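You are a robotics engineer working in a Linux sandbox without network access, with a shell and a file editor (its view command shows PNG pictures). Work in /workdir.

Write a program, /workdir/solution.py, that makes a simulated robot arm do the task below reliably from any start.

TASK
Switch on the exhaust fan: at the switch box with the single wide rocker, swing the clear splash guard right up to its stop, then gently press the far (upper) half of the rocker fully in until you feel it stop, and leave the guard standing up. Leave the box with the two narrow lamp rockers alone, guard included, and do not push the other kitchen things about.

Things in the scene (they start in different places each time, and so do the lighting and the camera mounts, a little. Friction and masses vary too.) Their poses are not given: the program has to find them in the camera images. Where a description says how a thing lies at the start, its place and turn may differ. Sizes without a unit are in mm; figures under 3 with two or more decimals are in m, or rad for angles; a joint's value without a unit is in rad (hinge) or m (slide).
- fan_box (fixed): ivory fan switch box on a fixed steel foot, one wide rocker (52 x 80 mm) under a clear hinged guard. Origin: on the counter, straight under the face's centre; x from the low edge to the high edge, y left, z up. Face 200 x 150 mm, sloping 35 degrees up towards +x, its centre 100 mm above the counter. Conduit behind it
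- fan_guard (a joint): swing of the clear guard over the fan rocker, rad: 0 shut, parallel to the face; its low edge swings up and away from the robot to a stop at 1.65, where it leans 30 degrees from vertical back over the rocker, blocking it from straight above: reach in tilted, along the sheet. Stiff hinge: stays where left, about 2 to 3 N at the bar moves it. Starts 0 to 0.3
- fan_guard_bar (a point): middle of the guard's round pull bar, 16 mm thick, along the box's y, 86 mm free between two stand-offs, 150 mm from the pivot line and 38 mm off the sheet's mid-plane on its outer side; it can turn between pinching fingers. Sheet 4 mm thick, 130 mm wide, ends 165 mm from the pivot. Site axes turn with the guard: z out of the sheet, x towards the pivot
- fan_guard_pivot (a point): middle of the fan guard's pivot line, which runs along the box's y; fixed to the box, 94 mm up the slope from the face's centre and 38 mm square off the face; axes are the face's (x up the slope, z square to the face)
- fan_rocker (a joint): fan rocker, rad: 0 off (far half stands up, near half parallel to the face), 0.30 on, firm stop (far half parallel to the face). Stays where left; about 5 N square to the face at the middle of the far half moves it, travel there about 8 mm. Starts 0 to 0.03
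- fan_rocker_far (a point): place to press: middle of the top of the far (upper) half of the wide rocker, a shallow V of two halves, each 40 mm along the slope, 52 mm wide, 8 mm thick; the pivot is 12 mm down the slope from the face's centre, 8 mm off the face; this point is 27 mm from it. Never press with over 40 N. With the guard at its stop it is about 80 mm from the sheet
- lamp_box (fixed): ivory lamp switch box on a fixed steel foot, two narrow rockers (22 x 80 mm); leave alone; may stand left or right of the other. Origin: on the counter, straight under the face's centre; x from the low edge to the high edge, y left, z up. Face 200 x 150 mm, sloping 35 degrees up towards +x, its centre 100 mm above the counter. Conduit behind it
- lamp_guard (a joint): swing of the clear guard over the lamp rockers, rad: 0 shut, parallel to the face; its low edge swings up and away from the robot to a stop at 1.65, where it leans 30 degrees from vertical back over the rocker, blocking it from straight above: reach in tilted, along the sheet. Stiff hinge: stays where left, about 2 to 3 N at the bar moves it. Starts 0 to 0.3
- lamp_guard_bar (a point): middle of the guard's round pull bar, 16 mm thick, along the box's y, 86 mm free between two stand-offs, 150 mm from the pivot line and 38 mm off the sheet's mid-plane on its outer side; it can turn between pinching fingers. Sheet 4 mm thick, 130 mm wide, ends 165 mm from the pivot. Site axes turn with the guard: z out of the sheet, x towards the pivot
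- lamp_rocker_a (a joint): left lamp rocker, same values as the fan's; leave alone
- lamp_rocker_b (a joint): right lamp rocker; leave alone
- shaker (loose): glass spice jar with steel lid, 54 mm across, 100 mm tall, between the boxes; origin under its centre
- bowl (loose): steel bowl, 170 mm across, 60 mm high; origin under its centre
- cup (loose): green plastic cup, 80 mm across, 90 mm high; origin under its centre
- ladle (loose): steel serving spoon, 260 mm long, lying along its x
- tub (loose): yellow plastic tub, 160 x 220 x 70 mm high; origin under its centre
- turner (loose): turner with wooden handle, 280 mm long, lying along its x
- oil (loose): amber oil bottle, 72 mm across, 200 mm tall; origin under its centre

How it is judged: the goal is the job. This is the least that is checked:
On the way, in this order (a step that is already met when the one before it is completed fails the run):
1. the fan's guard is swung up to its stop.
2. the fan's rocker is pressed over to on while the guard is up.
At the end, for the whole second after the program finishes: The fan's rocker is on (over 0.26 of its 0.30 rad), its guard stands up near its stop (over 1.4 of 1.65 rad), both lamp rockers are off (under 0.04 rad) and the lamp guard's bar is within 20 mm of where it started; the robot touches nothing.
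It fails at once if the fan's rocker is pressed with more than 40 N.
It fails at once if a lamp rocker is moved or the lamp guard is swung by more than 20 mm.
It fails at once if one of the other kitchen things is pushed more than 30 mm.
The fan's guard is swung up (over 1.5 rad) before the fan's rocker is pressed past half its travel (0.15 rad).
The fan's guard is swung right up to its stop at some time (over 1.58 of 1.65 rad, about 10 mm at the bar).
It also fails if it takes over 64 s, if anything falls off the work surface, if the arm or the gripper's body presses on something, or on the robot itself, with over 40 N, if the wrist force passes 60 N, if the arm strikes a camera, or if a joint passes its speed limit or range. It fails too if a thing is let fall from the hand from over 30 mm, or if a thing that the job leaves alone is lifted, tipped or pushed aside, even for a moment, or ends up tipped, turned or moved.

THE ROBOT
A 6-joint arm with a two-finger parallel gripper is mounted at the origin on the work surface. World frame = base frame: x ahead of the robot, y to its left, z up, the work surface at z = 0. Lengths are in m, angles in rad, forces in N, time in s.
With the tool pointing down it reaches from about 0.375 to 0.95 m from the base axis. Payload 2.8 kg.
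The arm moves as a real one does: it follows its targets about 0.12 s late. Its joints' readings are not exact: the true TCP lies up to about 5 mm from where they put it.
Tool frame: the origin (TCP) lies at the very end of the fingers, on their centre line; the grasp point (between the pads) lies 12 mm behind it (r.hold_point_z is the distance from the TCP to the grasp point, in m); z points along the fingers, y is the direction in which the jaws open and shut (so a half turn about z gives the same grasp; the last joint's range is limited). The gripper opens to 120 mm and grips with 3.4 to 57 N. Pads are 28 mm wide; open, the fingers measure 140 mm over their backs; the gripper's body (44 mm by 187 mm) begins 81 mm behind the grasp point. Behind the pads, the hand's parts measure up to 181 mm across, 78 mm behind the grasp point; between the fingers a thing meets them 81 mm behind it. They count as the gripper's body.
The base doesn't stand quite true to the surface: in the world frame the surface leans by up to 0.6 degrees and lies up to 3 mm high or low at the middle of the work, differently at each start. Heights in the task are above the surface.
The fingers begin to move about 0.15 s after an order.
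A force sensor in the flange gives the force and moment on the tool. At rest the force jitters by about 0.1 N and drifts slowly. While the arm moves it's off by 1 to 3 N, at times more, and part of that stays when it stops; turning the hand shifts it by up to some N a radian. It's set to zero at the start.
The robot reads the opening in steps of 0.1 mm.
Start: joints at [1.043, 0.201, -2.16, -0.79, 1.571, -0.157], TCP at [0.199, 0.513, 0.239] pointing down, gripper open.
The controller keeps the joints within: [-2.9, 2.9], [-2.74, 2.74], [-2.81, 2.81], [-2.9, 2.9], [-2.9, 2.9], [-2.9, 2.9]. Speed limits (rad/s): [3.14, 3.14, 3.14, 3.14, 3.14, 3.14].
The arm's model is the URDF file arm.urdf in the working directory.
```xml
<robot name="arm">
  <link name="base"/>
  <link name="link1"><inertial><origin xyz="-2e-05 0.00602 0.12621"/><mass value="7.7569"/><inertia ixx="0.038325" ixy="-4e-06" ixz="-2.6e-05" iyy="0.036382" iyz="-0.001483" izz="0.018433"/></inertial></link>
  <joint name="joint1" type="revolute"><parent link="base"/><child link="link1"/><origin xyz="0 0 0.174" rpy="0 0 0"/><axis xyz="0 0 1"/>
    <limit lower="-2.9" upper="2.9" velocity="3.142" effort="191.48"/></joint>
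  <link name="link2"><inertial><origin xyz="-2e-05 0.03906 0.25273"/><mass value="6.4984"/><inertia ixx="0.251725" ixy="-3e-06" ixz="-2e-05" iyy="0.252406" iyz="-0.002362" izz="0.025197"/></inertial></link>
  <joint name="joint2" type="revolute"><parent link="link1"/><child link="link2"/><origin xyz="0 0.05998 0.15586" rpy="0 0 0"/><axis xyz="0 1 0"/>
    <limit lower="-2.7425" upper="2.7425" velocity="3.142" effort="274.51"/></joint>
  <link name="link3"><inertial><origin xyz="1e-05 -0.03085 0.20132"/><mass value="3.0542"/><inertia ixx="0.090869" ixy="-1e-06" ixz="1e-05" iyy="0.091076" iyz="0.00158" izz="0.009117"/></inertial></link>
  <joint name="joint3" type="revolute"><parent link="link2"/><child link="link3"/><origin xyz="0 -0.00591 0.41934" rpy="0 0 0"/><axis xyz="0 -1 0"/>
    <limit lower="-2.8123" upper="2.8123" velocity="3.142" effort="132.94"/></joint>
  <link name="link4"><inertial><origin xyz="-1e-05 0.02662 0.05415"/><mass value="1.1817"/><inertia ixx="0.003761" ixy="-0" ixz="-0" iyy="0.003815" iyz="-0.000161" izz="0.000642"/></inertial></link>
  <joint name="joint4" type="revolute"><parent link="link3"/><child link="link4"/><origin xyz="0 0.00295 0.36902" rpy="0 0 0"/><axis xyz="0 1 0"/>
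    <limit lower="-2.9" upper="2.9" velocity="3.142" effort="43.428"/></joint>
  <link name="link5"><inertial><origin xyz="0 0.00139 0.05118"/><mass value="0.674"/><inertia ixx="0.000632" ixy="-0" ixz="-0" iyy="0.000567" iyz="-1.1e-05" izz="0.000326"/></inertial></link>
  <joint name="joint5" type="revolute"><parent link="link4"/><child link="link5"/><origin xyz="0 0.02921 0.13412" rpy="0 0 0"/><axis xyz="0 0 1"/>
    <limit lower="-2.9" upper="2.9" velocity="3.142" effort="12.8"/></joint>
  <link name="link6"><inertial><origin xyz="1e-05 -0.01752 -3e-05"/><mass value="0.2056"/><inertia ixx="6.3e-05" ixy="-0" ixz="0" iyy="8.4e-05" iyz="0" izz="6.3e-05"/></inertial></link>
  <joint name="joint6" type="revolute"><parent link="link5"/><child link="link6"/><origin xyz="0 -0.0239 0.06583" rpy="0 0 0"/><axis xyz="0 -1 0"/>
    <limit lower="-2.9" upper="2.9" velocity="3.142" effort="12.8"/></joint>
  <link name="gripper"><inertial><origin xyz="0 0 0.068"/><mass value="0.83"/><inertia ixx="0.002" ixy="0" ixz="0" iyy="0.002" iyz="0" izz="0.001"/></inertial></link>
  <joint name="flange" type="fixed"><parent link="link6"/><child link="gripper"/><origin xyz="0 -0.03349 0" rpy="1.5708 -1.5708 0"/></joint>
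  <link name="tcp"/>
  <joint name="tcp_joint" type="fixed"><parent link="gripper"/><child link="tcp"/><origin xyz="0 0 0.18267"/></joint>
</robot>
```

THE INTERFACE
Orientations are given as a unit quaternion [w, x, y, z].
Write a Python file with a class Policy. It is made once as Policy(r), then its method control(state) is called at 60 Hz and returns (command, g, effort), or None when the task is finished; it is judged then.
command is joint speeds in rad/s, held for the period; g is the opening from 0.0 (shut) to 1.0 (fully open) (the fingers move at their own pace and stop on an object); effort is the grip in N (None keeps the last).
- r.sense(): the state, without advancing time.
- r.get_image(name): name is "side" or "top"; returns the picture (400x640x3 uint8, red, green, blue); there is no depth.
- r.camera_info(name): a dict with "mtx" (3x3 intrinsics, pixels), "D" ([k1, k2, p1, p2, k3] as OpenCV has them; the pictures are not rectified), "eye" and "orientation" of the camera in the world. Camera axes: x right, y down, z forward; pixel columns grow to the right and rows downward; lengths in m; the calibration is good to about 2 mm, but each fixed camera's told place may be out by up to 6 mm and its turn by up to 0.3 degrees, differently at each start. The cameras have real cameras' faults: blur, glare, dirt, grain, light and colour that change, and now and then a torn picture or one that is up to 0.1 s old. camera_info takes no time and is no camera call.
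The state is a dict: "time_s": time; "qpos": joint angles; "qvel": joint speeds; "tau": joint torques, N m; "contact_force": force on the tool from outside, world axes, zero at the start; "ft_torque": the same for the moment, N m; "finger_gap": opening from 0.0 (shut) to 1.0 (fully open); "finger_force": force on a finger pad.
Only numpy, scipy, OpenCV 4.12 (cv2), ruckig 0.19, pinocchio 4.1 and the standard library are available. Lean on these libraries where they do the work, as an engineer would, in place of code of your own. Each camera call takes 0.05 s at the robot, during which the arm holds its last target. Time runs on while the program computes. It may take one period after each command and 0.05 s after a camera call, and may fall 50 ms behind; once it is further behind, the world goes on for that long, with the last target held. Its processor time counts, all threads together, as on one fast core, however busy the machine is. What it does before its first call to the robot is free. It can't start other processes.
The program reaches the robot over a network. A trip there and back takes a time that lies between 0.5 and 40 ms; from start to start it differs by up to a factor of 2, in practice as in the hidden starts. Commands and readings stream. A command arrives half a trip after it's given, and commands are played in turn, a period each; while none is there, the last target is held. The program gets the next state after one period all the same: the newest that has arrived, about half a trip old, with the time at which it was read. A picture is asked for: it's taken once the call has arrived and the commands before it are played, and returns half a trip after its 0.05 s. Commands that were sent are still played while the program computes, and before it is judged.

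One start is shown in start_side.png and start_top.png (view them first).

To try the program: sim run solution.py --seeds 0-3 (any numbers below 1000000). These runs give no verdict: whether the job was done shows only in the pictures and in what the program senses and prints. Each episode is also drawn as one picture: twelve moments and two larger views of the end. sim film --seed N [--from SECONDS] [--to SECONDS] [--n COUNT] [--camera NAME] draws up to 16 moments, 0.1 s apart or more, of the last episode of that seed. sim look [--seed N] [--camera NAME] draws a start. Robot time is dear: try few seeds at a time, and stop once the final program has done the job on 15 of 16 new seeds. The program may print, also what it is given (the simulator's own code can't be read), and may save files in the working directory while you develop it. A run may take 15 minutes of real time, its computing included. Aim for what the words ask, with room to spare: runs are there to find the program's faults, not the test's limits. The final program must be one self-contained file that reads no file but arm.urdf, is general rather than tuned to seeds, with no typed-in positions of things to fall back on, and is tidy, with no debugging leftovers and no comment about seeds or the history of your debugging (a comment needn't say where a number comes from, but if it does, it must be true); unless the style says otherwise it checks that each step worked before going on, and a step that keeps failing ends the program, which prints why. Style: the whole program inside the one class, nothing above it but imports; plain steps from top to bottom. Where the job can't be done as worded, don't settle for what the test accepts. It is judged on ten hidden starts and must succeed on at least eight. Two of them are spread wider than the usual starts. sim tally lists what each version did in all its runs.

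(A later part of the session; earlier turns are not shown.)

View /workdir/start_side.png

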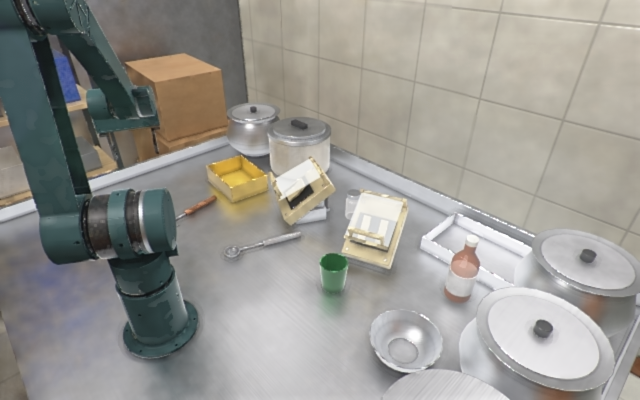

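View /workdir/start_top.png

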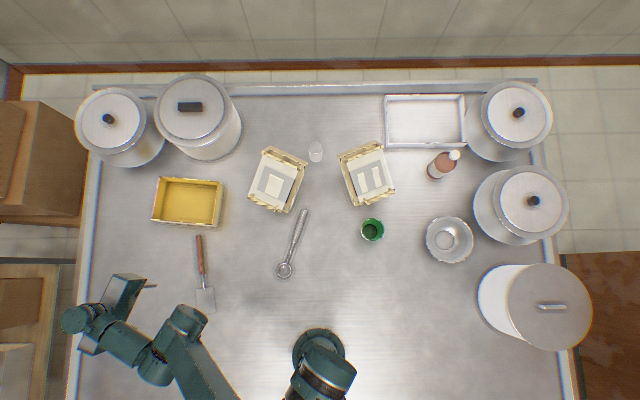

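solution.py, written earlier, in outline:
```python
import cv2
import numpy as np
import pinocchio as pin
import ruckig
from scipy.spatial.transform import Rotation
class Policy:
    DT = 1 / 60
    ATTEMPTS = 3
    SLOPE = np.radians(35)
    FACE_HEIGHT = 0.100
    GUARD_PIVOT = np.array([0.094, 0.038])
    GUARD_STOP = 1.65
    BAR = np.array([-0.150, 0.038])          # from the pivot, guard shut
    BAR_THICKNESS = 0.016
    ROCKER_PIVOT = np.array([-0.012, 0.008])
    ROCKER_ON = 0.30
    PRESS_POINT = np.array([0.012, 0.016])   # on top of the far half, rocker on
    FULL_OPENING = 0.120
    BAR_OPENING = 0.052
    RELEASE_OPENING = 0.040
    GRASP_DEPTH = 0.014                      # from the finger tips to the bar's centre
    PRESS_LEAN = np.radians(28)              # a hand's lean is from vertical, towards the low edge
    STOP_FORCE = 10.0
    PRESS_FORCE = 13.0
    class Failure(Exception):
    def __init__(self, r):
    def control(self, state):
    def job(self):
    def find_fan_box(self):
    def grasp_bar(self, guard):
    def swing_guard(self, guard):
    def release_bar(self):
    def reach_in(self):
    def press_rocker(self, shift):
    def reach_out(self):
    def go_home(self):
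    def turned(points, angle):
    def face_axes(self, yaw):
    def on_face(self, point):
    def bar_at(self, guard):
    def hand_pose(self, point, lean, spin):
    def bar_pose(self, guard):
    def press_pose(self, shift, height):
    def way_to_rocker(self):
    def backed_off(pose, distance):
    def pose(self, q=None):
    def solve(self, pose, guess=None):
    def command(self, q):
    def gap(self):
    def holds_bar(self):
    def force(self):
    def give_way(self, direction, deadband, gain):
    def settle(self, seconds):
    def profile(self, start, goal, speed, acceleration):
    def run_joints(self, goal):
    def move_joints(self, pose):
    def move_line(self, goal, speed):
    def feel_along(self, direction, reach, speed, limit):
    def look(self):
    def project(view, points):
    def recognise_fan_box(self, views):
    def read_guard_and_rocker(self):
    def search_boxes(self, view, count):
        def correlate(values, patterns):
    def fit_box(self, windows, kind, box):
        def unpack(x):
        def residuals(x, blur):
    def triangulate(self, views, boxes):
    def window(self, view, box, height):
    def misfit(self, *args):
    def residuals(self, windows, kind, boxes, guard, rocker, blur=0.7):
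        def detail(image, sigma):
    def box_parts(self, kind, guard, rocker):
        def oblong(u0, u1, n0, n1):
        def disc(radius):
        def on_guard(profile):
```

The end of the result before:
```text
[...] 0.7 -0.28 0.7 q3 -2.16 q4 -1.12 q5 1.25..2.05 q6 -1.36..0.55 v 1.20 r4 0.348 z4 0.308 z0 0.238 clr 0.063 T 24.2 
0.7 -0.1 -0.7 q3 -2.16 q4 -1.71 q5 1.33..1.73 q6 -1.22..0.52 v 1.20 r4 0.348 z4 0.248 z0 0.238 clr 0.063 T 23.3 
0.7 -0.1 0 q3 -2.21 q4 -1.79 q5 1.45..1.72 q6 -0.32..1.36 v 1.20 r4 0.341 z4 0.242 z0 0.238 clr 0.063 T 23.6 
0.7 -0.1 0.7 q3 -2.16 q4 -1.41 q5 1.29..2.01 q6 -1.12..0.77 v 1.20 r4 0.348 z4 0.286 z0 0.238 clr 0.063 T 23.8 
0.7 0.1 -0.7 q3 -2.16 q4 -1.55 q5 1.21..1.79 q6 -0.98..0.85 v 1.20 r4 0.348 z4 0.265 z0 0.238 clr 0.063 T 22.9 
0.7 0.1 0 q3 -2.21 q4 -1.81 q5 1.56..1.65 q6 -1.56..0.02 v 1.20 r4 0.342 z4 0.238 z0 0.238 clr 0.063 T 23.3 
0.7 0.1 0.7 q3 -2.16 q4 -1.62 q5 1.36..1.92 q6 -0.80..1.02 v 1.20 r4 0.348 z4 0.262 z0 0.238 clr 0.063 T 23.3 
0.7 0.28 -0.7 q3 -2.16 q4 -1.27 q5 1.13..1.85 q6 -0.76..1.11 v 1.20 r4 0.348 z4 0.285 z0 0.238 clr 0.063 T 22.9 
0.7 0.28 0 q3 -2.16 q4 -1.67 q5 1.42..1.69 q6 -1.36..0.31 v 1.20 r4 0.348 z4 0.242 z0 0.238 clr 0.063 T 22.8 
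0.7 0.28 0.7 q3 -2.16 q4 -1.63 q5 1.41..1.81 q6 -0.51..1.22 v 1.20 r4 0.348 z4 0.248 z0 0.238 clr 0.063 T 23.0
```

```bash
cd /workdir; cat solution.py devtail.py > dev.py; sim run dev.py --seeds 0; ls pics
cat > plot.py <<'E'
import pickle,glob,sys,cv2,numpy as np
from solution import Policy
fs=sorted(glob.glob('logs/*.pkl'))[-int(sys.argv[1]):]
rows=[]
for f in fs:
    d=pickle.load(open(f,'rb'));L=d['log'];H=int(sys.argv[2]) if len(sys.argv)>2 else 500
    im=np.full((H,1900,3),255,'u1');t=np.array([l[0]['time_s'] for l in L]);X=((t-t[0])/(t[-1]-t[0])*1890)
    F=np.array([l[0]['contact_force']-(l[2] if l[2] is not None else 0) for l in L]);k=H/44
    for v in range(-20,21,5): cv2.line(im,(0,int(H/2-v*k)),(1900,int(H/2-v*k)),(220,220,220))
    for y,c in zip([*F.T,[l[0]['finger_gap']*12 for l in L]],[(0,0,255),(0,160,0),(255,0,0),(0,0,0)]):
        cv2.polylines(im,[np.c_[X,H/2-np.array(y)*k].astype('i4')],False,c)
    last=None;j=0
    for x,l in zip(X,L):
        if l[3]!=last: last=l[3];j+=1;cv2.line(im,(int(x),0),(int(x),H),(200,200,200));cv2.putText(im,'%.1f %s'%(l[0]['time_s'],last.split('/')[-1]),(int(x),12+12*(j%4)),0,.4,(0,0,0))
    rows.append(im)
cv2.imwrite('/tmp/p.png',np.vstack(rows))
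E
python3 plot.py 1
```

View /tmp/p.png

```text
seed 0: ran (40.0 s, 3.37 s of it while the program computed)
  peaks (forces smoothed over 0.04 s; joint_speed as a share of its limit): {'wrist_N': 16.12, 'joint_speed': 0.38}
  printed:
    [(np.float64(0.404), np.float64(-0.121)), (np.float64(0.675), np.float64(0.081)), (np.float64(0.897), np.float64(0.008))]
    The guard stopped at 1.70 rad.
    Pressed 12.0 mm with up to 15.2 N.
    Seen at the end: guard 1.65 rad, rocker 0.30 rad.
    The fan is on and its guard stands up.
    box [ 0.57896451  0.19033042  0.099521   -0.47956031] [array([ 0.58089481,  0.19066347,  0.1       , -0.47956031]), array([ 0.5739617 ,  0.18611574,  0.1       , -0.47956031])] 37.7417
seed 0 drawn, picture: /workdir/pics/film_5_0.png
1 run
film_5_0.png
look_1.png
```

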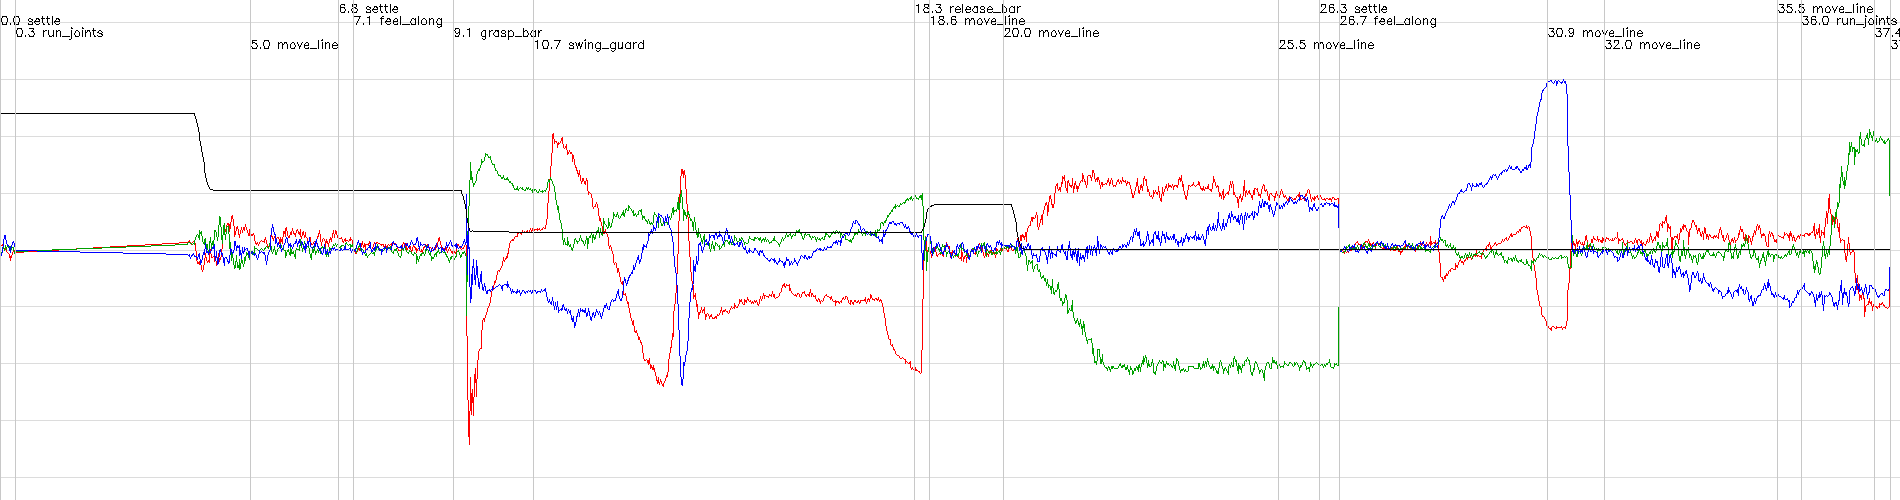

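View /workdir/pics/film_5_0.png

```bash
cd /workdir; cat > sw.py <<'E'
import pickle,glob,sys,numpy as np
from solution import Policy
d=pickle.load(open(sorted(glob.glob('logs/*.pkl'))[int(sys.argv[1])],'rb'));p=Policy(None);p.box=d['box'];A=p.face_axes(p.box[3]);piv=p.on_face(p.GUARD_PIVOT)
for i,(st,q,z,n) in enumerate(d['log']):
    if n.split('/')[-1] in('swing_guard','grasp_bar','release_bar') and i%8==0:
        T=p.pose(st['qpos']);b=T.translation-.014*T.rotation[:,2];r=(b-piv)@A;a=np.arctan2(r[2],-r[0])-np.arctan2(38,150)
        rad=A@[r[0],0,r[2]];R=np.linalg.norm(rad);rad/=R;tan=np.cross(A[:,1],rad);F=st['contact_force']-z
        print('%.2f a %.3f R %.1f y %.1f  Frad %.1f Ftan %.1f Fy %.1f gap %.1f ff %.1f'%(st['time_s'],a,R*1e3,r[1]*1e3,F@rad,F@tan,F@A[:,1],st['finger_gap']*120,st['finger_force']),((T.translation-p.pose(q).translation)*1e3).round(1))
    if n=='press_rocker/feel_along' and i%6==0 and len(sys.argv)>2:
        T=p.pose(st['qpos']);print(((T.translation-p.box[:3])@A*1e3).round(1),((p.pose(q).translation-p.box[:3])@A*1e3).round(1),((st['contact_force']-z)@A).round(1))
E
python3 sw.py -1 1; sim film --seed 0 --from 9 --to 19 --n 12
```

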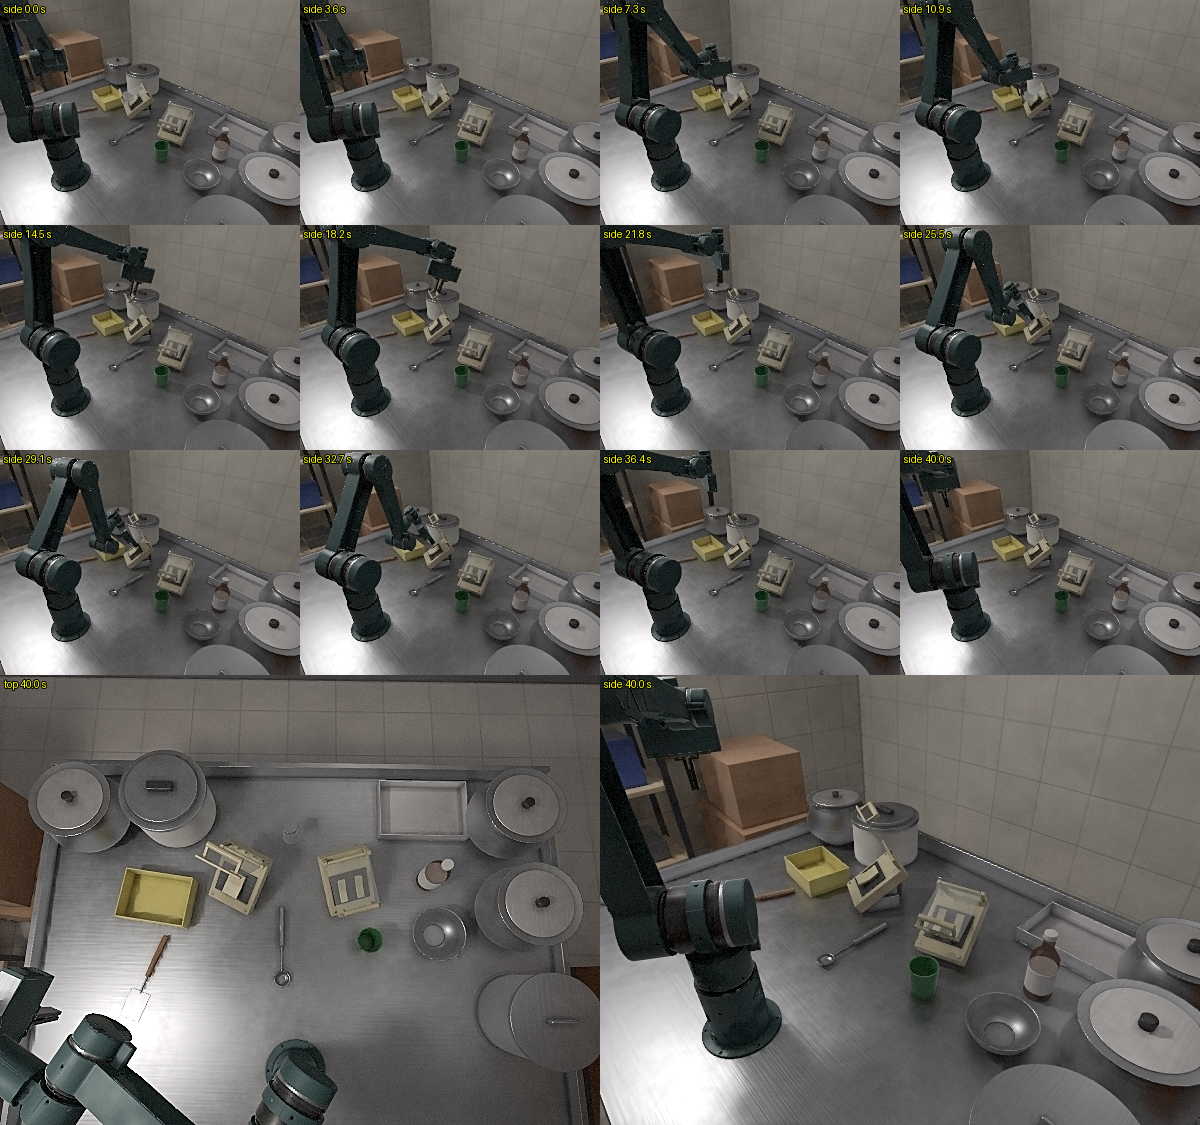

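```text
9.16 a 0.325 R 150.9 y 3.6  Frad -0.5 Ftan 0.1 Fy 0.2 gap 52.0 ff 0.0 [4.9 1.6 6.2]
9.29 a 0.323 R 150.8 y 3.7  Frad -0.7 Ftan 0.5 Fy -0.0 gap 38.5 ff 0.0 [5.1 1.7 6. ]
9.43 a 0.299 R 157.5 y 3.8  Frad 14.8 Ftan -3.4 Fy -0.0 gap 16.5 ff 8.0 [0.3 4.3 2. ]
9.56 a 0.299 R 157.8 y 3.7  Frad 11.4 Ftan -2.3 Fy 2.1 gap 16.0 ff 8.0 [1.5 3.7 2.3]
9.69 a 0.299 R 157.8 y 3.7  Frad 9.2 Ftan -2.7 Fy 4.9 gap 16.0 ff 8.0 [2.6 3.1 2.4]
9.82 a 0.301 R 157.9 y 3.7  Frad 6.7 Ftan -3.2 Fy 5.2 gap 16.1 ff 8.0 [3.4 2.6 2.7]
9.96 a 0.302 R 157.9 y 3.6  Frad 4.8 Ftan -2.8 Fy 5.0 gap 16.1 ff 8.0 [3.9 2.3 3. ]
10.09 a 0.303 R 157.9 y 3.6  Frad 3.7 Ftan -2.8 Fy 5.1 gap 16.1 ff 8.0 [4.3 2.1 3.2]
10.22 a 0.304 R 157.9 y 3.7  Frad 2.2 Ftan -3.5 Fy 5.6 gap 15.7 ff 22.0 [4.6 2.  3.3]
10.36 a 0.304 R 157.9 y 3.7  Frad 1.3 Ftan -3.5 Fy 5.3 gap 15.7 ff 22.0 [4.7 2.  3.4]
10.49 a 0.304 R 158.0 y 3.7  Frad 1.3 Ftan -3.8 Fy 5.3 gap 15.7 ff 22.0 [4.7 1.9 3.4]
10.62 a 0.304 R 158.0 y 3.7  Frad 1.2 Ftan -3.5 Fy 5.5 gap 15.7 ff 22.0 [4.8 1.9 3.4]
10.76 a 0.304 R 158.0 y 3.7  Frad 0.9 Ftan -3.6 Fy 5.3 gap 15.7 ff 22.0 [4.7 1.7 2.7]
10.89 a 0.304 R 158.0 y 3.7  Frad 0.9 Ftan -3.4 Fy 5.4 gap 15.7 ff 22.0 [4.8 1.3 0.4]
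11.03 a 0.317 R 158.1 y 3.6  Frad -5.0 Ftan -4.4 Fy 9.6 gap 15.7 ff 22.0 [ 4.5  0.8 -1.7]
11.16 a 0.342 R 158.2 y 3.6  Frad -6.5 Ftan -5.6 Fy 7.7 gap 15.7 ff 22.1 [ 3.9  0.5 -3.4]
11.29 a 0.376 R 158.3 y 3.6  Frad -7.8 Ftan -5.2 Fy 4.5 gap 15.7 ff 22.0 [ 3.1  0.6 -5.3]
11.43 a 0.417 R 158.4 y 3.6  Frad -7.7 Ftan -5.9 Fy 3.8 gap 15.7 ff 22.0 [ 2.2  0.9 -6.1]
11.56 a 0.459 R 158.5 y 3.6  Frad -5.8 Ftan -4.7 Fy 3.7 gap 15.7 ff 22.0 [ 1.4  1.1 -6.3]
11.69 a 0.500 R 158.6 y 3.6  Frad -5.5 Ftan -4.4 Fy 3.2 gap 15.7 ff 22.0 [ 0.4  1.4 -7.5]
11.82 a 0.545 R 158.7 y 3.7  Frad -4.2 Ftan -5.0 Fy 3.0 gap 15.7 ff 22.0 [-0.4  1.8 -7.8]
11.96 a 0.590 R 158.8 y 3.6  Frad -3.3 Ftan -5.1 Fy 3.3 gap 15.7 ff 22.0 [-1.2  2.1 -8.3]
12.09 a 0.634 R 158.9 y 3.7  Frad -1.9 Ftan -4.7 Fy 2.9 gap 15.7 ff 22.0 [-2.   2.4 -8.5]
12.22 a 0.678 R 159.0 y 3.7  Frad -0.0 Ftan -4.6 Fy 2.2 gap 15.7 ff 22.0 [-2.7  2.8 -8.9]
12.36 a 0.721 R 159.1 y 3.7  Frad 1.2 Ftan -4.7 Fy 1.8 gap 15.7 ff 22.0 [-3.5  3.3 -9.2]
12.49 a 0.765 R 159.3 y 3.8  Frad 3.5 Ftan -4.4 Fy 1.3 gap 15.7 ff 22.0 [-4.2  3.7 -9.3]
12.62 a 0.807 R 159.4 y 3.8  Frad 5.6 Ftan -5.0 Fy -0.1 gap 15.7 ff 22.0 [-4.8  4.  -9.5]
12.76 a 0.850 R 159.5 y 3.8  Frad 7.3 Ftan -4.4 Fy -0.7 gap 15.7 ff 22.0 [-5.4  4.4 -9.8]
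12.89 a 0.893 R 159.6 y 3.9  Frad 8.6 Ftan -4.7 Fy -2.2 gap 15.7 ff 22.0 [-5.7  4.6 -9.6]
13.03 a 0.937 R 159.8 y 4.0  Frad 9.5 Ftan -4.4 Fy -2.9 gap 15.7 ff 22.0 [-6.1  4.9 -9.7]
13.16 a 0.983 R 159.9 y 4.0  Frad 11.2 Ftan -4.1 Fy -3.0 gap 15.7 ff 22.0 [-6.1  5.  -9.5]
13.29 a 1.030 R 160.1 y 4.1  Frad 10.7 Ftan -4.6 Fy -3.2 gap 15.7 ff 22.0 [-5.9  5.1 -8.9]
13.43 a 1.081 R 160.4 y 4.1  Frad 6.7 Ftan -4.7 Fy -0.2 gap 15.7 ff 22.0 [-5.5  4.9 -7.7]
13.56 a 1.143 R 160.8 y 4.0  Frad -3.8 Ftan -4.6 Fy 3.8 gap 15.7 ff 22.0 [-4.4  4.3 -5.1]
13.69 a 1.218 R 161.3 y 4.1  Frad -9.9 Ftan -3.2 Fy 5.8 gap 15.7 ff 21.9 [-2.9  3.2 -1.2]
13.82 a 1.259 R 161.4 y 4.2  Frad -0.4 Ftan -5.1 Fy 0.8 gap 15.7 ff 22.0 [-4.2  3.9 -1.4]
13.96 a 1.315 R 161.6 y 4.3  Frad 3.8 Ftan -4.5 Fy -1.7 gap 15.7 ff 22.0 [-3.3  3.6  0.1]
14.09 a 1.374 R 161.9 y 4.5  Frad 3.6 Ftan -4.4 Fy -2.4 gap 15.7 ff 22.0 [-1.4  2.7  2.2]
14.22 a 1.417 R 162.1 y 4.5  Frad 3.9 Ftan -4.3 Fy -2.1 gap 15.7 ff 22.0 [-0.2  2.2  3.3]
14.36 a 1.450 R 162.3 y 4.6  Frad 3.4 Ftan -4.0 Fy -2.3 gap 15.7 ff 22.0 [0.5 1.9 3.9]
14.49 a 1.476 R 162.4 y 4.6  Frad 3.4 Ftan -3.9 Fy -1.7 gap 15.7 ff 22.0 [1.1 1.7 4.4]
14.62 a 1.498 R 162.5 y 4.7  Frad 2.7 Ftan -4.1 Fy -2.0 gap 15.7 ff 22.0 [1.6 1.5 4.8]
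14.76 a 1.515 R 162.6 y 4.7  Frad 2.1 Ftan -4.1 Fy -1.4 gap 15.7 ff 22.0 [2.1 1.2 5.1]
14.89 a 1.529 R 162.7 y 4.7  Frad 1.9 Ftan -3.8 Fy -1.5 gap 15.7 ff 22.0 [2.5 1.1 5.4]
15.03 a 1.541 R 162.7 y 4.7  Frad 1.5 Ftan -4.2 Fy -1.3 gap 15.7 ff 22.0 [2.8 0.9 5.6]
15.16 a 1.549 R 162.7 y 4.7  Frad 1.3 Ftan -4.4 Fy -1.4 gap 15.7 ff 22.0 [3.  0.8 5.8]
15.29 a 1.556 R 162.8 y 4.7  Frad 0.9 Ftan -4.0 Fy -0.9 gap 15.7 ff 22.0 [3.1 0.8 5.9]
15.43 a 1.563 R 162.8 y 4.8  Frad 0.5 Ftan -3.7 Fy -1.0 gap 15.7 ff 22.0 [3.1 0.8 5.9]
15.56 a 1.569 R 162.8 y 4.8  Frad 0.4 Ftan -3.8 Fy -1.5 gap 15.7 ff 22.0 [3.1 0.8 6. ]
15.69 a 1.576 R 162.9 y 4.8  Frad 0.0 Ftan -3.7 Fy -0.6 gap 15.7 ff 22.0 [3.1 0.8 6. ]
15.82 a 1.582 R 162.9 y 4.8  Frad 0.2 Ftan -4.2 Fy -0.7 gap 15.7 ff 22.0 [3.2 0.8 6.1]
15.96 a 1.589 R 162.9 y 4.8  Frad 0.6 Ftan -4.2 Fy -0.4 gap 15.7 ff 22.0 [3.2 0.8 6.1]
16.09 a 1.595 R 163.0 y 4.8  Frad 0.9 Ftan -4.1 Fy -0.5 gap 15.7 ff 22.0 [3.2 0.8 6.2]
16.23 a 1.601 R 163.0 y 4.8  Frad 0.9 Ftan -3.9 Fy -0.7 gap 15.7 ff 22.0 [3.2 0.9 6.2]
16.36 a 1.608 R 163.0 y 4.8  Frad 1.5 Ftan -4.1 Fy -1.1 gap 15.7 ff 22.0 [3.2 0.9 6.2]
16.49 a 1.614 R 163.0 y 4.9  Frad 1.3 Ftan -3.9 Fy -0.8 gap 15.7 ff 22.0 [3.2 0.9 6.3]
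16.62 a 1.620 R 163.1 y 4.9  Frad 1.8 Ftan -4.2 Fy -0.8 gap 15.7 ff 22.0 [3.2 0.9 6.3]
16.76 a 1.627 R 163.1 y 4.9  Frad 2.2 Ftan -4.4 Fy -0.7 gap 15.7 ff 22.0 [3.2 0.9 6.4]
16.89 a 1.633 R 163.1 y 4.9  Frad 2.6 Ftan -3.4 Fy -1.1 gap 15.7 ff 22.0 [3.2 0.9 6.4]
17.02 a 1.639 R 163.1 y 4.9  Frad 3.4 Ftan -3.9 Fy -1.2 gap 15.7 ff 22.0 [3.2 0.9 6.3]
17.16 a 1.645 R 163.2 y 4.9  Frad 3.5 Ftan -4.1 Fy -0.8 gap 15.7 ff 22.0 [3.2 0.9 6.2]
17.29 a 1.651 R 163.2 y 4.9  Frad 2.8 Ftan -3.8 Fy -0.9 gap 15.7 ff 22.0 [3.2 1.  6.2]
17.43 a 1.657 R 163.2 y 4.9  Frad 2.6 Ftan -4.0 Fy -0.6 gap 15.7 ff 22.0 [3.2 1.  6.2]
17.56 a 1.663 R 163.2 y 4.9  Frad 2.0 Ftan -4.4 Fy -0.6 gap 15.7 ff 22.0 [3.1 1.  6.2]
17.69 a 1.666 R 163.2 y 4.9  Frad 3.5 Ftan -6.2 Fy -0.7 gap 15.7 ff 22.0 [2.8 1.2 6.1]
17.82 a 1.667 R 163.2 y 4.9  Frad 4.8 Ftan -8.0 Fy -0.9 gap 15.7 ff 22.0 [2.3 1.4 5.7]
17.96 a 1.667 R 163.2 y 5.0  Frad 4.8 Ftan -9.1 Fy -0.9 gap 15.7 ff 22.0 [1.9 1.6 5.4]
18.09 a 1.667 R 163.2 y 5.0  Frad 5.0 Ftan -9.9 Fy -0.9 gap 15.7 ff 22.0 [1.6 1.8 5.1]
18.23 a 1.667 R 163.2 y 5.0  Frad 4.3 Ftan -10.5 Fy -0.9 gap 15.7 ff 22.0 [1.3 1.9 4.8]
18.36 a 1.667 R 163.2 y 5.0  Frad 4.3 Ftan -10.9 Fy -0.8 gap 15.7 ff 22.0 [1.3 2.  4.8]
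18.49 a 1.692 R 163.5 y 3.5  Frad 0.6 Ftan 1.0 Fy -0.9 gap 29.2 ff 0.0 [ 4.  -1.1  6.1]
[18.3  3.4 47.2] [12.  -0.  43.2] [ 0.  -0.2  0. ]
[18.2  3.4 46.6] [12.  -0.  42.4] [-0.4  0.2  0.1]
[18.4  3.5 45.8] [12.  -0.  41.6] [0.3 0.3 0. ]
[18.3  3.4 44.9] [12.  -0.  40.8] [ 0.2  0.4 -0.4]
[18.3  3.4 44.1] [12. -0. 40.] [0.1 0.6 0.2]
[18.3  3.4 43.3] [12.  -0.  39.2] [ 0.5  0.9 -0.2]
[18.3  3.4 42.5] [12.  -0.  38.4] [0.5 0.6 0.1]
[18.3  3.4 41.7] [12.  -0.  37.6] [0.5 0.6 0.3]
[18.3  3.4 41. ] [12.  -0.  36.8] [0.3 0.4 0.4]
[18.3  3.4 40.1] [12. -0. 36.] [0.  0.2 0.2]
[18.3  3.4 39.3] [12.  -0.  35.2] [0.1 0.  0.3]
[18.3  3.4 38.5] [12.  -0.  34.4] [0.1 0.  0.4]
[18.3  3.4 37.7] [12.  -0.  33.6] [0.4 0.3 0.3]
[18.3  3.4 36.9] [12.  -0.  32.8] [0.3 0.7 0.4]
[18.3  3.4 36.1] [12. -0. 32.] [0.1 0.2 0.2]
[18.3  3.4 35.3] [12.  -0.  31.2] [0.6 0.3 0.3]
[18.3  3.4 34.5] [12.  -0.  30.4] [0.6 0.3 0.5]
[18.3  3.4 33.7] [12.  -0.  29.6] [0.5 0.1 0. ]
[18.3  3.4 32.9] [12.  -0.  28.8] [ 0.4  0.6 -0.3]
[18.3  3.4 32.1] [12. -0. 28.] [0.4 0.7 0.4]
[18.4  3.5 31.7] [12.  -0.  27.3] [-0.7 -0.7  3.8]
[18.8  3.5 30.9] [12.  -0.  26.5] [ 0.6 -0.7  4.1]
[19.1  3.5 30.2] [12.  -0.  25.8] [ 1.1 -0.4  4.5]
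[19.4  3.6 29.5] [12.  -0.  25.1] [ 2.1 -0.8  4.6]
[19.7  3.5 28.9] [12.  -0.  24.5] [ 2.3 -1.3  4.6]
[19.9  3.6 28.3] [12.  -0.  23.8] [ 3.2 -0.8  4.9]
[20.2  3.6 27.6] [12.  -0.  23.1] [ 3.  -0.6  4.8]
[20.4  3.6 27. ] [12.  -0.  22.5] [ 3.  -0.4  4.8]
[20.6  3.6 26.4] [12.  -0.  21.8] [ 3.2 -0.3  4.5]
[20.8  3.6 25.8] [12.  -0.  21.1] [ 3.9 -0.2  4.7]
[21.   3.6 25.2] [12.  -0.  20.5] [4.2 0.1 5.2]
[21.2  3.6 24.6] [12.  -0.  19.8] [ 4.3 -0.1  4.9]
[21.4  3.6 23.9] [12.  -0.  19.2] [ 4.8 -0.2  5.2]
[21.6  3.6 23.3] [12.  -0.  18.5] [ 5.1 -0.2  5.3]
[21.8  3.6 22.7] [12.  -0.  17.9] [5.3 0.  4.9]
[21.9  3.6 22.1] [12.  -0.  17.2] [ 5.6 -0.3  4.8]
[22.1  3.6 21.4] [12.  -0.  16.5] [5.9 0.  4.4]
[22.2  3.6 20.8] [12.  -0.  15.8] [ 6.2 -0.3  4.6]
[22.2  3.7 20.4] [12.  -0.  15.3] [ 5.1 -1.5  7.9]
[22.2  3.8 20.2] [12. -0. 15.] [ 4.3 -2.5 12. ]
[22.3  3.8 20.1] [12.  -0.  14.8] [ 4.1 -3.3 14.3]
picture: /workdir/pics/part_0_0.png
```

```bash
cd /workdir; cat > jt.py <<'E'
import pickle,glob,sys,numpy as np
np.set_printoptions(suppress=True,linewidth=200)
L=pickle.load(open(sorted(glob.glob('logs/*.pkl'))[int(sys.argv[1])],'rb'))['log']
for i,(st,q,z,n) in enumerate(L):
    if i<20 and i%2==0: print(i,st['time_s'],st['qpos'].round(4),st['tau'].round(1))
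    elif i>30 and (i%30==0 or 13.2<st['time_s']<14 and i%3==0): print('%.2f'%st['time_s'],((st['qpos']-L[i-8][1])*1e3).round(1),st['qvel'].round(2),st['tau'].round(1),n.split('/')[-1])
E
python3 jt.py -1
```

```text
0 0.0 [ 1.0426  0.2057 -2.1671 -0.7855  1.5708 -0.1574] [  0.  -23.1  15.2  -3.8  -0.    0. ]
2 0.0333 [ 1.0426  0.2059 -2.1674 -0.7853  1.5708 -0.1574] [ -0.1 -23.3  15.1  -3.8  -0.   -0. ]
4 0.0667 [ 1.0426  0.2056 -2.1668 -0.7858  1.5708 -0.1574] [  0.  -23.2  15.1  -3.8   0.    0. ]
6 0.1 [ 1.0426  0.2052 -2.1663 -0.7862  1.5708 -0.1574] [ -0.1 -23.2  15.1  -3.9   0.1   0. ]
8 0.1333 [ 1.0426  0.2054 -2.1666 -0.7859  1.5708 -0.1574] [  0.1 -23.2  15.2  -3.8   0.    0. ]
10 0.1667 [ 1.0426  0.2058 -2.1672 -0.7855  1.5708 -0.1574] [ -0.  -23.2  15.2  -3.8  -0.1   0. ]
12 0.2 [ 1.0426  0.2058 -2.1672 -0.7855  1.5708 -0.1574] [ -0.  -23.3  15.1  -3.9  -0.1  -0. ]
14 0.2333 [ 1.0426  0.2055 -2.1667 -0.7859  1.5708 -0.1574] [ -0.  -23.3  15.1  -3.8  -0.   -0. ]
16 0.2667 [ 1.0426  0.2053 -2.1665 -0.786   1.5708 -0.1574] [ -0.  -23.2  15.2  -3.8  -0.1   0. ]
18 0.3 [ 1.0426  0.2055 -2.1668 -0.7858  1.5708 -0.1574] [ -0.1 -23.2  15.1  -3.8  -0.   -0. ]
4.42 [-7.2 -3.1  1.8 -6.   0.5 -8.3] [-1.07 -0.28  0.03  0.17 -0.13 -0.89] [-16.6 -42.6  24.2  -0.7  -1.   -1.1] run_joints
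4.92 [ 2.  -1.7  1.  -8.4  1.2  4.3] [-0.22 -0.06  0.01  0.05 -0.02 -0.2 ] [ -3.6 -33.5  25.8  -0.8  -0.9  -0.8] run_joints
5.42 [  0.7 -10.   12.7  -4.7   0.2  -0.1] [-0.02  0.1  -0.06 -0.26 -0.01 -0.01] [-10.6   7.1   4.7  -6.4  -1.1  -0.8] move_line
5.92 [-0.1 -3.9  8.  -4.8 -0.2 -0.1] [-0.02  0.22 -0.11 -0.33  0.   -0.02] [-10.2  -1.4   7.7  -7.3  -1.   -0.7] move_line
6.42 [-0.1 -3.7  9.2 -3.5 -0.8 -0.1] [-0.02  0.24 -0.06 -0.3  -0.   -0.01] [-10.1  -6.5   5.9  -7.2  -0.7  -0.8] move_line
6.92 [ 0.1 -5.4  7.  -4.4 -1.   0. ] [ 0.    0.   -0.01 -0.01 -0.    0.  ] [-10.1  -7.3   5.1  -7.    0.2  -0.7] settle
7.42 [-0.1 -4.   6.3 -5.2 -1.1  0.1] [-0.    0.05 -0.01 -0.07  0.   -0.  ] [-10.   -7.4   4.8  -7.    0.9  -0.9] feel_along
7.92 [-0.1 -4.1  6.4 -5.2 -0.1 -0.3] [-0.    0.06 -0.01 -0.07  0.   -0.  ] [-10.1  -7.8   4.4  -7.    0.9  -0.8] feel_along
8.43 [-0.  -4.1  6.4 -5.2 -0.  -0. ] [-0.    0.06 -0.01 -0.06 -0.   -0.  ] [-10.1  -8.3   4.   -7.    0.9  -0.8] feel_along
8.93 [-0.  -4.1  6.4 -5.2 -0.   0.2] [-0.    0.06 -0.01 -0.06  0.   -0.  ] [-10.2  -9.    3.6  -7.    0.8  -1. ] feel_along
9.43 [ 1.2 -3.7 -0.  -0.7 18.1 -1.1] [-0.04 -0.01 -0.03 -0.1   0.03  0.  ] [ -7.7 -15.1  10.6  -7.2  -1.7  -0.5] grasp_bar
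9.93 [-4.1 -1.3  5.1 -2.3 15.8 -5. ] [ 0.   -0.   -0.01 -0.01 -0.01  0.01] [  5.4 -23.6   4.5  -7.7  -1.8   0.9] grasp_bar
10.43 [-5.3 -0.5  6.6 -3.8 13.6 -6.6] [-0.   -0.   -0.   -0.01 -0.    0.  ] [  6.9 -26.1   3.   -7.3  -1.8   1.2] grasp_bar
10.93 [ -5.2   3.    4.7 -11.3  11.5  -6.2] [-0.   -0.03  0.01  0.05  0.01 -0.  ] [  4.2 -50.3  10.3  -0.6  -0.7   0.9] swing_guard
11.43 [ -1.1   3.4   0.8 -13.2   1.2  -3.1] [-0.04 -0.16  0.1   0.37  0.1  -0.04] [ -9.5 -46.1  18.6  -0.1   0.8  -0.5] swing_guard
11.93 [ -0.1   4.   -2.4 -11.6   4.1  -2.8] [-0.05 -0.12  0.13  0.35  0.09 -0.06] [-11.1 -45.   23.1  -0.9   0.4  -0.6] swing_guard
12.43 [ 1.   3.9 -4.7 -9.   7.4 -2.7] [-0.06 -0.07  0.16  0.34  0.09 -0.07] [-13.  -43.7  26.7  -1.7  -0.   -0.5] swing_guard
12.93 [ 2.3  3.4 -6.6 -6.9  9.8 -2.8] [-0.06 -0.02  0.19  0.31  0.08 -0.07] [-14.6 -41.8  29.4  -2.5  -0.4  -0.6] swing_guard
13.22 [ 2.5  3.  -6.7 -6.6  9.6 -2.8] [-0.07 -0.    0.2   0.29  0.06 -0.08] [-15.  -40.7  29.7  -2.6  -0.3  -0.4] swing_guard
13.28 [ 2.4  3.  -6.6 -6.5  9.6 -2.9] [-0.07  0.    0.2   0.29  0.06 -0.07] [-14.8 -39.4  29.7  -2.6  -0.3  -0.5] swing_guard
13.32 [ 2.4  2.7 -6.6 -7.2  9.2 -2.8] [-0.06 -0.    0.2   0.28  0.05 -0.07] [-14.6 -37.4  29.4  -2.5  -0.3  -0.5] swing_guard
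13.38 [ 2.4  2.3 -6.5 -7.9  8.6 -2.7] [-0.06  0.    0.2   0.27  0.06 -0.07] [-14.5 -34.5  29.3  -2.3  -0.2  -0.5] swing_guard
13.43 [ 2.   1.9 -5.9 -7.9  8.2 -2.9] [-0.07  0.01  0.2   0.27  0.05 -0.07] [-14.2 -30.2  29.3  -2.   -0.1  -0.5] swing_guard
13.47 [ 1.8  1.2 -5.6 -8.7  7.4 -2.9] [-0.07  0.01  0.21  0.26  0.04 -0.07] [-13.6 -24.6  29.1  -1.7   0.1  -0.5] swing_guard
13.53 [  1.4   0.1  -5.4 -10.2   6.2  -2.8] [-0.07  0.01  0.22  0.25  0.04 -0.08] [-13.2 -18.1  29.4  -1.2   0.1  -0.5] swing_guard
13.57 [  1.   -0.9  -4.3 -10.5   4.7  -2.4] [-0.08  0.02  0.25  0.28  0.04 -0.07] [-12.7 -12.5  30.   -0.7   0.3  -0.5] swing_guard
13.62 [  0.3  -2.1  -1.8 -10.2   2.5  -2.1] [-0.09  0.02  0.27  0.28  0.01 -0.08] [-11.7 -11.3  28.4  -0.4   0.5  -0.5] swing_guard
13.68 [ -0.4  -3.    0.1 -10.2   1.1  -2.2] [-0.08  0.04  0.25  0.3   0.05 -0.08] [-10.7 -10.8  27.7  -0.1   0.7  -0.6] swing_guard
13.72 [-0.4 -3.3 -0.1 -9.3  1.9 -2.2] [-0.07  0.07  0.23  0.33  0.1  -0.09] [-11.5 -11.3  29.   -0.6   0.6  -0.6] swing_guard
13.78 [-0.2 -3.7 -0.6 -7.5  3.2 -2.2] [-0.07  0.07  0.25  0.33  0.07 -0.09] [-12.4 -11.6  30.4  -1.1   0.3  -0.4] swing_guard
13.82 [ 0.  -4.4 -0.8 -6.8  3.3 -2.2] [-0.07  0.07  0.26  0.32  0.05 -0.09] [-12.7 -10.7  29.8  -1.3   0.4  -0.5] swing_guard
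13.88 [ 0.2 -5.  -0.8 -6.5  3.  -2.1] [-0.07  0.07  0.27  0.31  0.05 -0.08] [-12.7  -9.5  30.1  -1.5   0.3  -0.5] swing_guard
13.93 [ 0.3 -5.2  0.  -5.7  2.4 -1.8] [-0.08  0.08  0.28  0.31  0.04 -0.08] [-12.8  -9.5  29.9  -1.6   0.4  -0.5] swing_guard
13.97 [ 0.1 -5.   2.  -4.6  1.5 -1.8] [-0.08  0.08  0.28  0.29  0.03 -0.08] [-12.6  -9.5  29.6  -1.7   0.5  -0.5] swing_guard
14.43 [-0.4 -4.7  5.6 -4.5  0.  -1. ] [-0.04  0.06  0.14  0.16  0.03 -0.05] [-11.9 -10.8  28.8  -1.7   0.6  -0.4] swing_guard
14.93 [-0.2 -4.4  6.3 -4.4 -0.1 -0.3] [-0.02  0.03  0.07  0.07  0.01 -0.02] [-11.8 -12.5  29.1  -1.7   0.5  -0.4] swing_guard
15.43 [-0.1 -4.5  6.6 -4.2 -0.1 -0.1] [-0.01  0.02  0.04  0.04  0.   -0.01] [-11.7 -13.4  29.4  -1.6   0.7  -0.4] swing_guard
15.93 [-0.1 -4.6  6.8 -4.2  0.1 -0.1] [-0.01  0.02  0.04  0.04  0.   -0.01] [-11.8 -13.8  29.5  -1.5   0.6  -0.4] swing_guard
16.43 [-0.1 -4.7  6.9 -4.2  0.2 -0.1] [-0.01  0.02  0.04  0.03  0.01 -0.01] [-12.  -13.6  29.2  -1.5   0.6  -0.5] swing_guard
16.93 [-0.  -4.8  7.  -4.2  0.4 -0.1] [-0.01  0.02  0.04  0.03  0.01 -0.01] [-12.1 -13.1  28.7  -1.5   0.5  -0.5] swing_guard
17.43 [ 0.  -4.6  6.8 -4.4  0.6 -0.1] [-0.01  0.02  0.04  0.03  0.01 -0.01] [-12.5 -13.4  28.5  -1.3   0.4  -0.4] swing_guard
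17.93 [ 1.1 -5.   5.5 -1.5  2.1  0. ] [-0.    0.01  0.02  0.03  0.01 -0.01] [-14.3 -13.3  29.7  -2.3   0.1  -0.5] swing_guard
18.43 [ 1.9 -4.6  3.9 -1.   1.8  1.6] [-0.    0.01 -0.01 -0.14 -0.14 -0.03] [-15.4 -14.2  31.   -2.9   0.   -0.4] release_bar
18.93 [-0.6 -4.2  8.8 -5.2 -1.2  0.1] [-0.01  0.    0.11  0.12  0.   -0.01] [-10.8 -20.2  28.6  -0.2   1.1  -0.8] move_line
19.43 [-0.3 -5.2  9.1 -2.6  2.1 -0.2] [-0.02  0.03  0.23  0.22 -0.   -0.02] [-10.2 -14.9  28.6  -0.2  -0.6  -0.8] move_line
19.93 [-0.1 -4.8  6.3 -5.2  0.4  0.1] [-0.01  0.01  0.08  0.08 -0.   -0.01] [ -9.9 -15.8  26.8  -0.3  -0.8  -0.8] move_line
20.43 [-2.1  0.5  7.2 -1.7 -3.5  9.8] [ 0.   -0.18 -0.31 -0.26  0.    0.56] [  3.5 -60.4   9.3  -6.9   1.3   1.1] move_line
20.93 [-6.2 -0.5  9.8  0.7 -0.6  6.7] [ 0.11 -0.3  -0.47 -0.44 -0.04  1.12] [ 10.7 -46.2  10.8  -6.9  -0.9   1.2] move_line
21.43 [-5.7 -1.2 11.   2.5 -1.5  6.9] [ 0.18 -0.22 -0.31 -0.29 -0.19  1.17] [ 11.1 -39.9  11.2  -6.9  -0.9   1.2] move_line
21.93 [-6.4 -1.1 12.7  4.7  0.9 -0.7] [ 0.18 -0.1  -0.11 -0.04 -0.2   0.9 ] [  8.8 -33.5  12.1  -6.9  -0.9   1. ] move_line
22.43 [-2.4 -3.4  7.4 -4.3  0.1 -0.7] [ 0.01  0.   -0.05 -0.08 -0.01  0.01] [  9.9 -31.8  10.1  -7.1  -0.9   0.8] move_line
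22.93 [ -0.1 -10.    4.4  -7.7  -0.4  -0.1] [ 0.02  0.13 -0.26 -0.46 -0.06  0.01] [10.   0.9 10.2 -7.3 -1.1  0.7] move_line
23.43 [-0.1 -9.6  5.9 -5.6  0.1 -0.2] [ 0.01  0.19 -0.19 -0.42 -0.05  0.01] [10.  -2.9  9.8 -7.2 -1.   0.8] move_line
23.93 [ 0.  -5.9  6.7 -6.  -0.4 -0. ] [-0.    0.02 -0.02 -0.06 -0.02 -0.  ] [ 9.8 -1.7  7.8 -7.1 -1.   0.8] move_line
24.43 [  0.2  -1.6   5.9 -11.2  -1.8   1. ] [ 0.02  0.37 -0.17 -0.76 -0.23 -0.  ] [ 9.9 -0.7  6.5 -7.6 -1.2  0.2] move_line
24.93 [  0.1   0.1   8.6 -10.4  -1.    3.4] [ 0.02  0.51 -0.05 -0.8  -0.23 -0.04] [ 9.9 -4.6  3.3 -7.6 -1.4 -0.8] move_line
25.43 [-0.1 -2.7  1.  -0.6  2.3  3.9] [ 0.    0.18  0.03 -0.23 -0.07 -0.04] [ 10.  -23.5  16.6  -7.1  -1.3  -0.9] move_line
25.93 [ 2.2 -4.2  6.6 -5.5 -0.4  0.1] [ 0.    0.08  0.03 -0.05 -0.   -0.02] [ -4.  -13.   15.2  -7.   -1.   -0.8] move_line
26.43 [ 0.8 -4.8  6.3 -4.5 -1.2  0.1] [-0.01 -0.    0.   -0.    0.01  0.  ] [-10.  -15.9  14.7  -7.    0.5  -0.8] settle
26.93 [-0.  -4.7  6.3 -4.7 -0.1 -0.1] [-0.01  0.03  0.02 -0.01  0.01 -0.  ] [-10.4 -15.4  15.   -7.    0.7  -0.8] feel_along
27.43 [-0.1 -4.5  6.5 -4.7 -0.  -0.1] [-0.01  0.02  0.01 -0.01  0.   -0.01] [-10.1 -15.6  14.6  -7.    0.5  -0.8] feel_along
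27.93 [-0.1 -4.5  6.5 -4.7  0.  -0.1] [-0.01  0.02  0.01 -0.01  0.   -0.01] [-10.3 -15.9  14.5  -6.9   0.7  -0.8] feel_along
28.43 [-0.1 -4.6  6.5 -4.7 -0.  -0.1] [-0.    0.02  0.01 -0.01  0.   -0.  ] [-10.1 -16.2  14.4  -6.9   0.6  -0.8] feel_along
28.93 [ 0.2 -5.   6.5 -5.6 -0.9 -0. ] [-0.01  0.02  0.02 -0.01 -0.   -0.01] [-10.7 -15.   14.4  -6.4   0.9  -0.7] feel_along
29.43 [-0.4 -5.3  7.6 -6.8 -2.4 -0.1] [-0.    0.02  0.01 -0.01 -0.   -0.  ] [ -9.9 -13.6  12.8  -5.5   1.2  -0.8] feel_along
29.93 [-0.7 -5.6  8.4 -7.8 -3.8 -0.1] [-0.01  0.02  0.01 -0.01  0.   -0.01] [ -9.6 -13.   12.   -5.2   1.4  -0.8] feel_along
30.43 [-0.9 -5.8  9.  -8.6 -4.8 -0.1] [-0.01  0.02  0.01 -0.01  0.   -0.01] [ -9.2 -12.8  11.4  -4.9   1.4  -0.8] feel_along
30.93 [  0.3  -7.1   7.4 -11.   -5.8  -0. ] [-0.  0. -0. -0. -0. -0.] [-11.  -10.4  12.9  -3.9   1.5  -0.8] move_line
31.43 [ -5.    3.5  13.6 -10.7   1.5  -2.9] [ 0.01 -0.12 -0.09  0.12  0.03  0.05] [ 11.2 -58.7  -2.9  -0.9   0.4   0.8] move_line
31.93 [-0.4 -4.6  7.  -5.6  1.1 -0.5] [ 0.02 -0.05 -0.03  0.03 -0.01  0.01] [  9.3 -48.5  -0.6  -0.9  -1.3   0.8] move_line
32.42 [ 0.3 -6.1  5.7 -3.5 -0.   0.4] [ 0.03 -0.12 -0.05  0.07 -0.01  0.03] [ 10.  -51.5  -0.8  -0.9  -1.3   0.8] move_line
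32.92 [ 0.1 -8.6  5.4  3.8 -1.   0.8] [ 0.   -0.24 -0.03  0.33  0.12  0.03] [  7.7 -63.2  -0.3  -0.6   0.6   0.8] move_line
33.42 [  6.7 -10.   -2.6   3.4  -1.3   0.1] [-0.01 -0.6   0.09  0.99  0.3   0.05] [-11.3 -47.4  22.2  -0.4   0.8   0.8] move_line
33.92 [ 7.3 -8.5 -4.8 -6.1 -4.7 -0.1] [-0.02 -0.26  0.17  0.6   0.18  0.  ] [-10.2 -32.9  22.9  -0.7   0.9   0.7] move_line
34.42 [ 1.  -5.6  4.6  0.2 -0.5  0.4] [-0.01 -0.07  0.07  0.17  0.03  0.  ] [-10.  -43.8  27.   -0.8   0.9   0.4] move_line
34.92 [ 0.1 -6.7  7.5 -0.2 -0.1  3.2] [-0.02 -0.2   0.31  0.58  0.08 -0.02] [-10.2 -36.   27.8  -0.5   1.   -0.8] move_line
35.42 [ 0.2 -5.9  4.3 -7.2 -0.9  2.2] [-0.01 -0.01  0.08  0.12  0.01 -0.01] [-10.  -32.2  26.1  -0.9   1.   -0.8] move_line
35.92 [ 0.  -5.1  6.9 -4.9 -0.1  0.3] [-0.   -0.02  0.07  0.08  0.   -0.  ] [-10.  -32.9  27.   -0.8   1.   -0.8] move_line
36.42 [  1.4  -6.6   6.8  -4.3  -0.7 -11. ] [ 0.47  0.    0.02  0.02  0.   -0.6 ] [ 18.8 -20.   28.2  -0.9   1.2  -1.2] run_joints
36.92 [  1.7 -12.7   6.8  -4.4   0.6  -8. ] [ 0.92  0.03  0.04  0.03  0.   -1.15] [11.9 -0.8 28.1 -0.8  1.  -1.2] run_joints
37.42 [ -4.4 -12.2   6.5  -4.8   0.8   3.7] [ 0.09  0.03  0.01  0.   -0.   -0.12] [ 6.1  0.6 27.7 -0.8  0.8 -0.7] run_joints
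```

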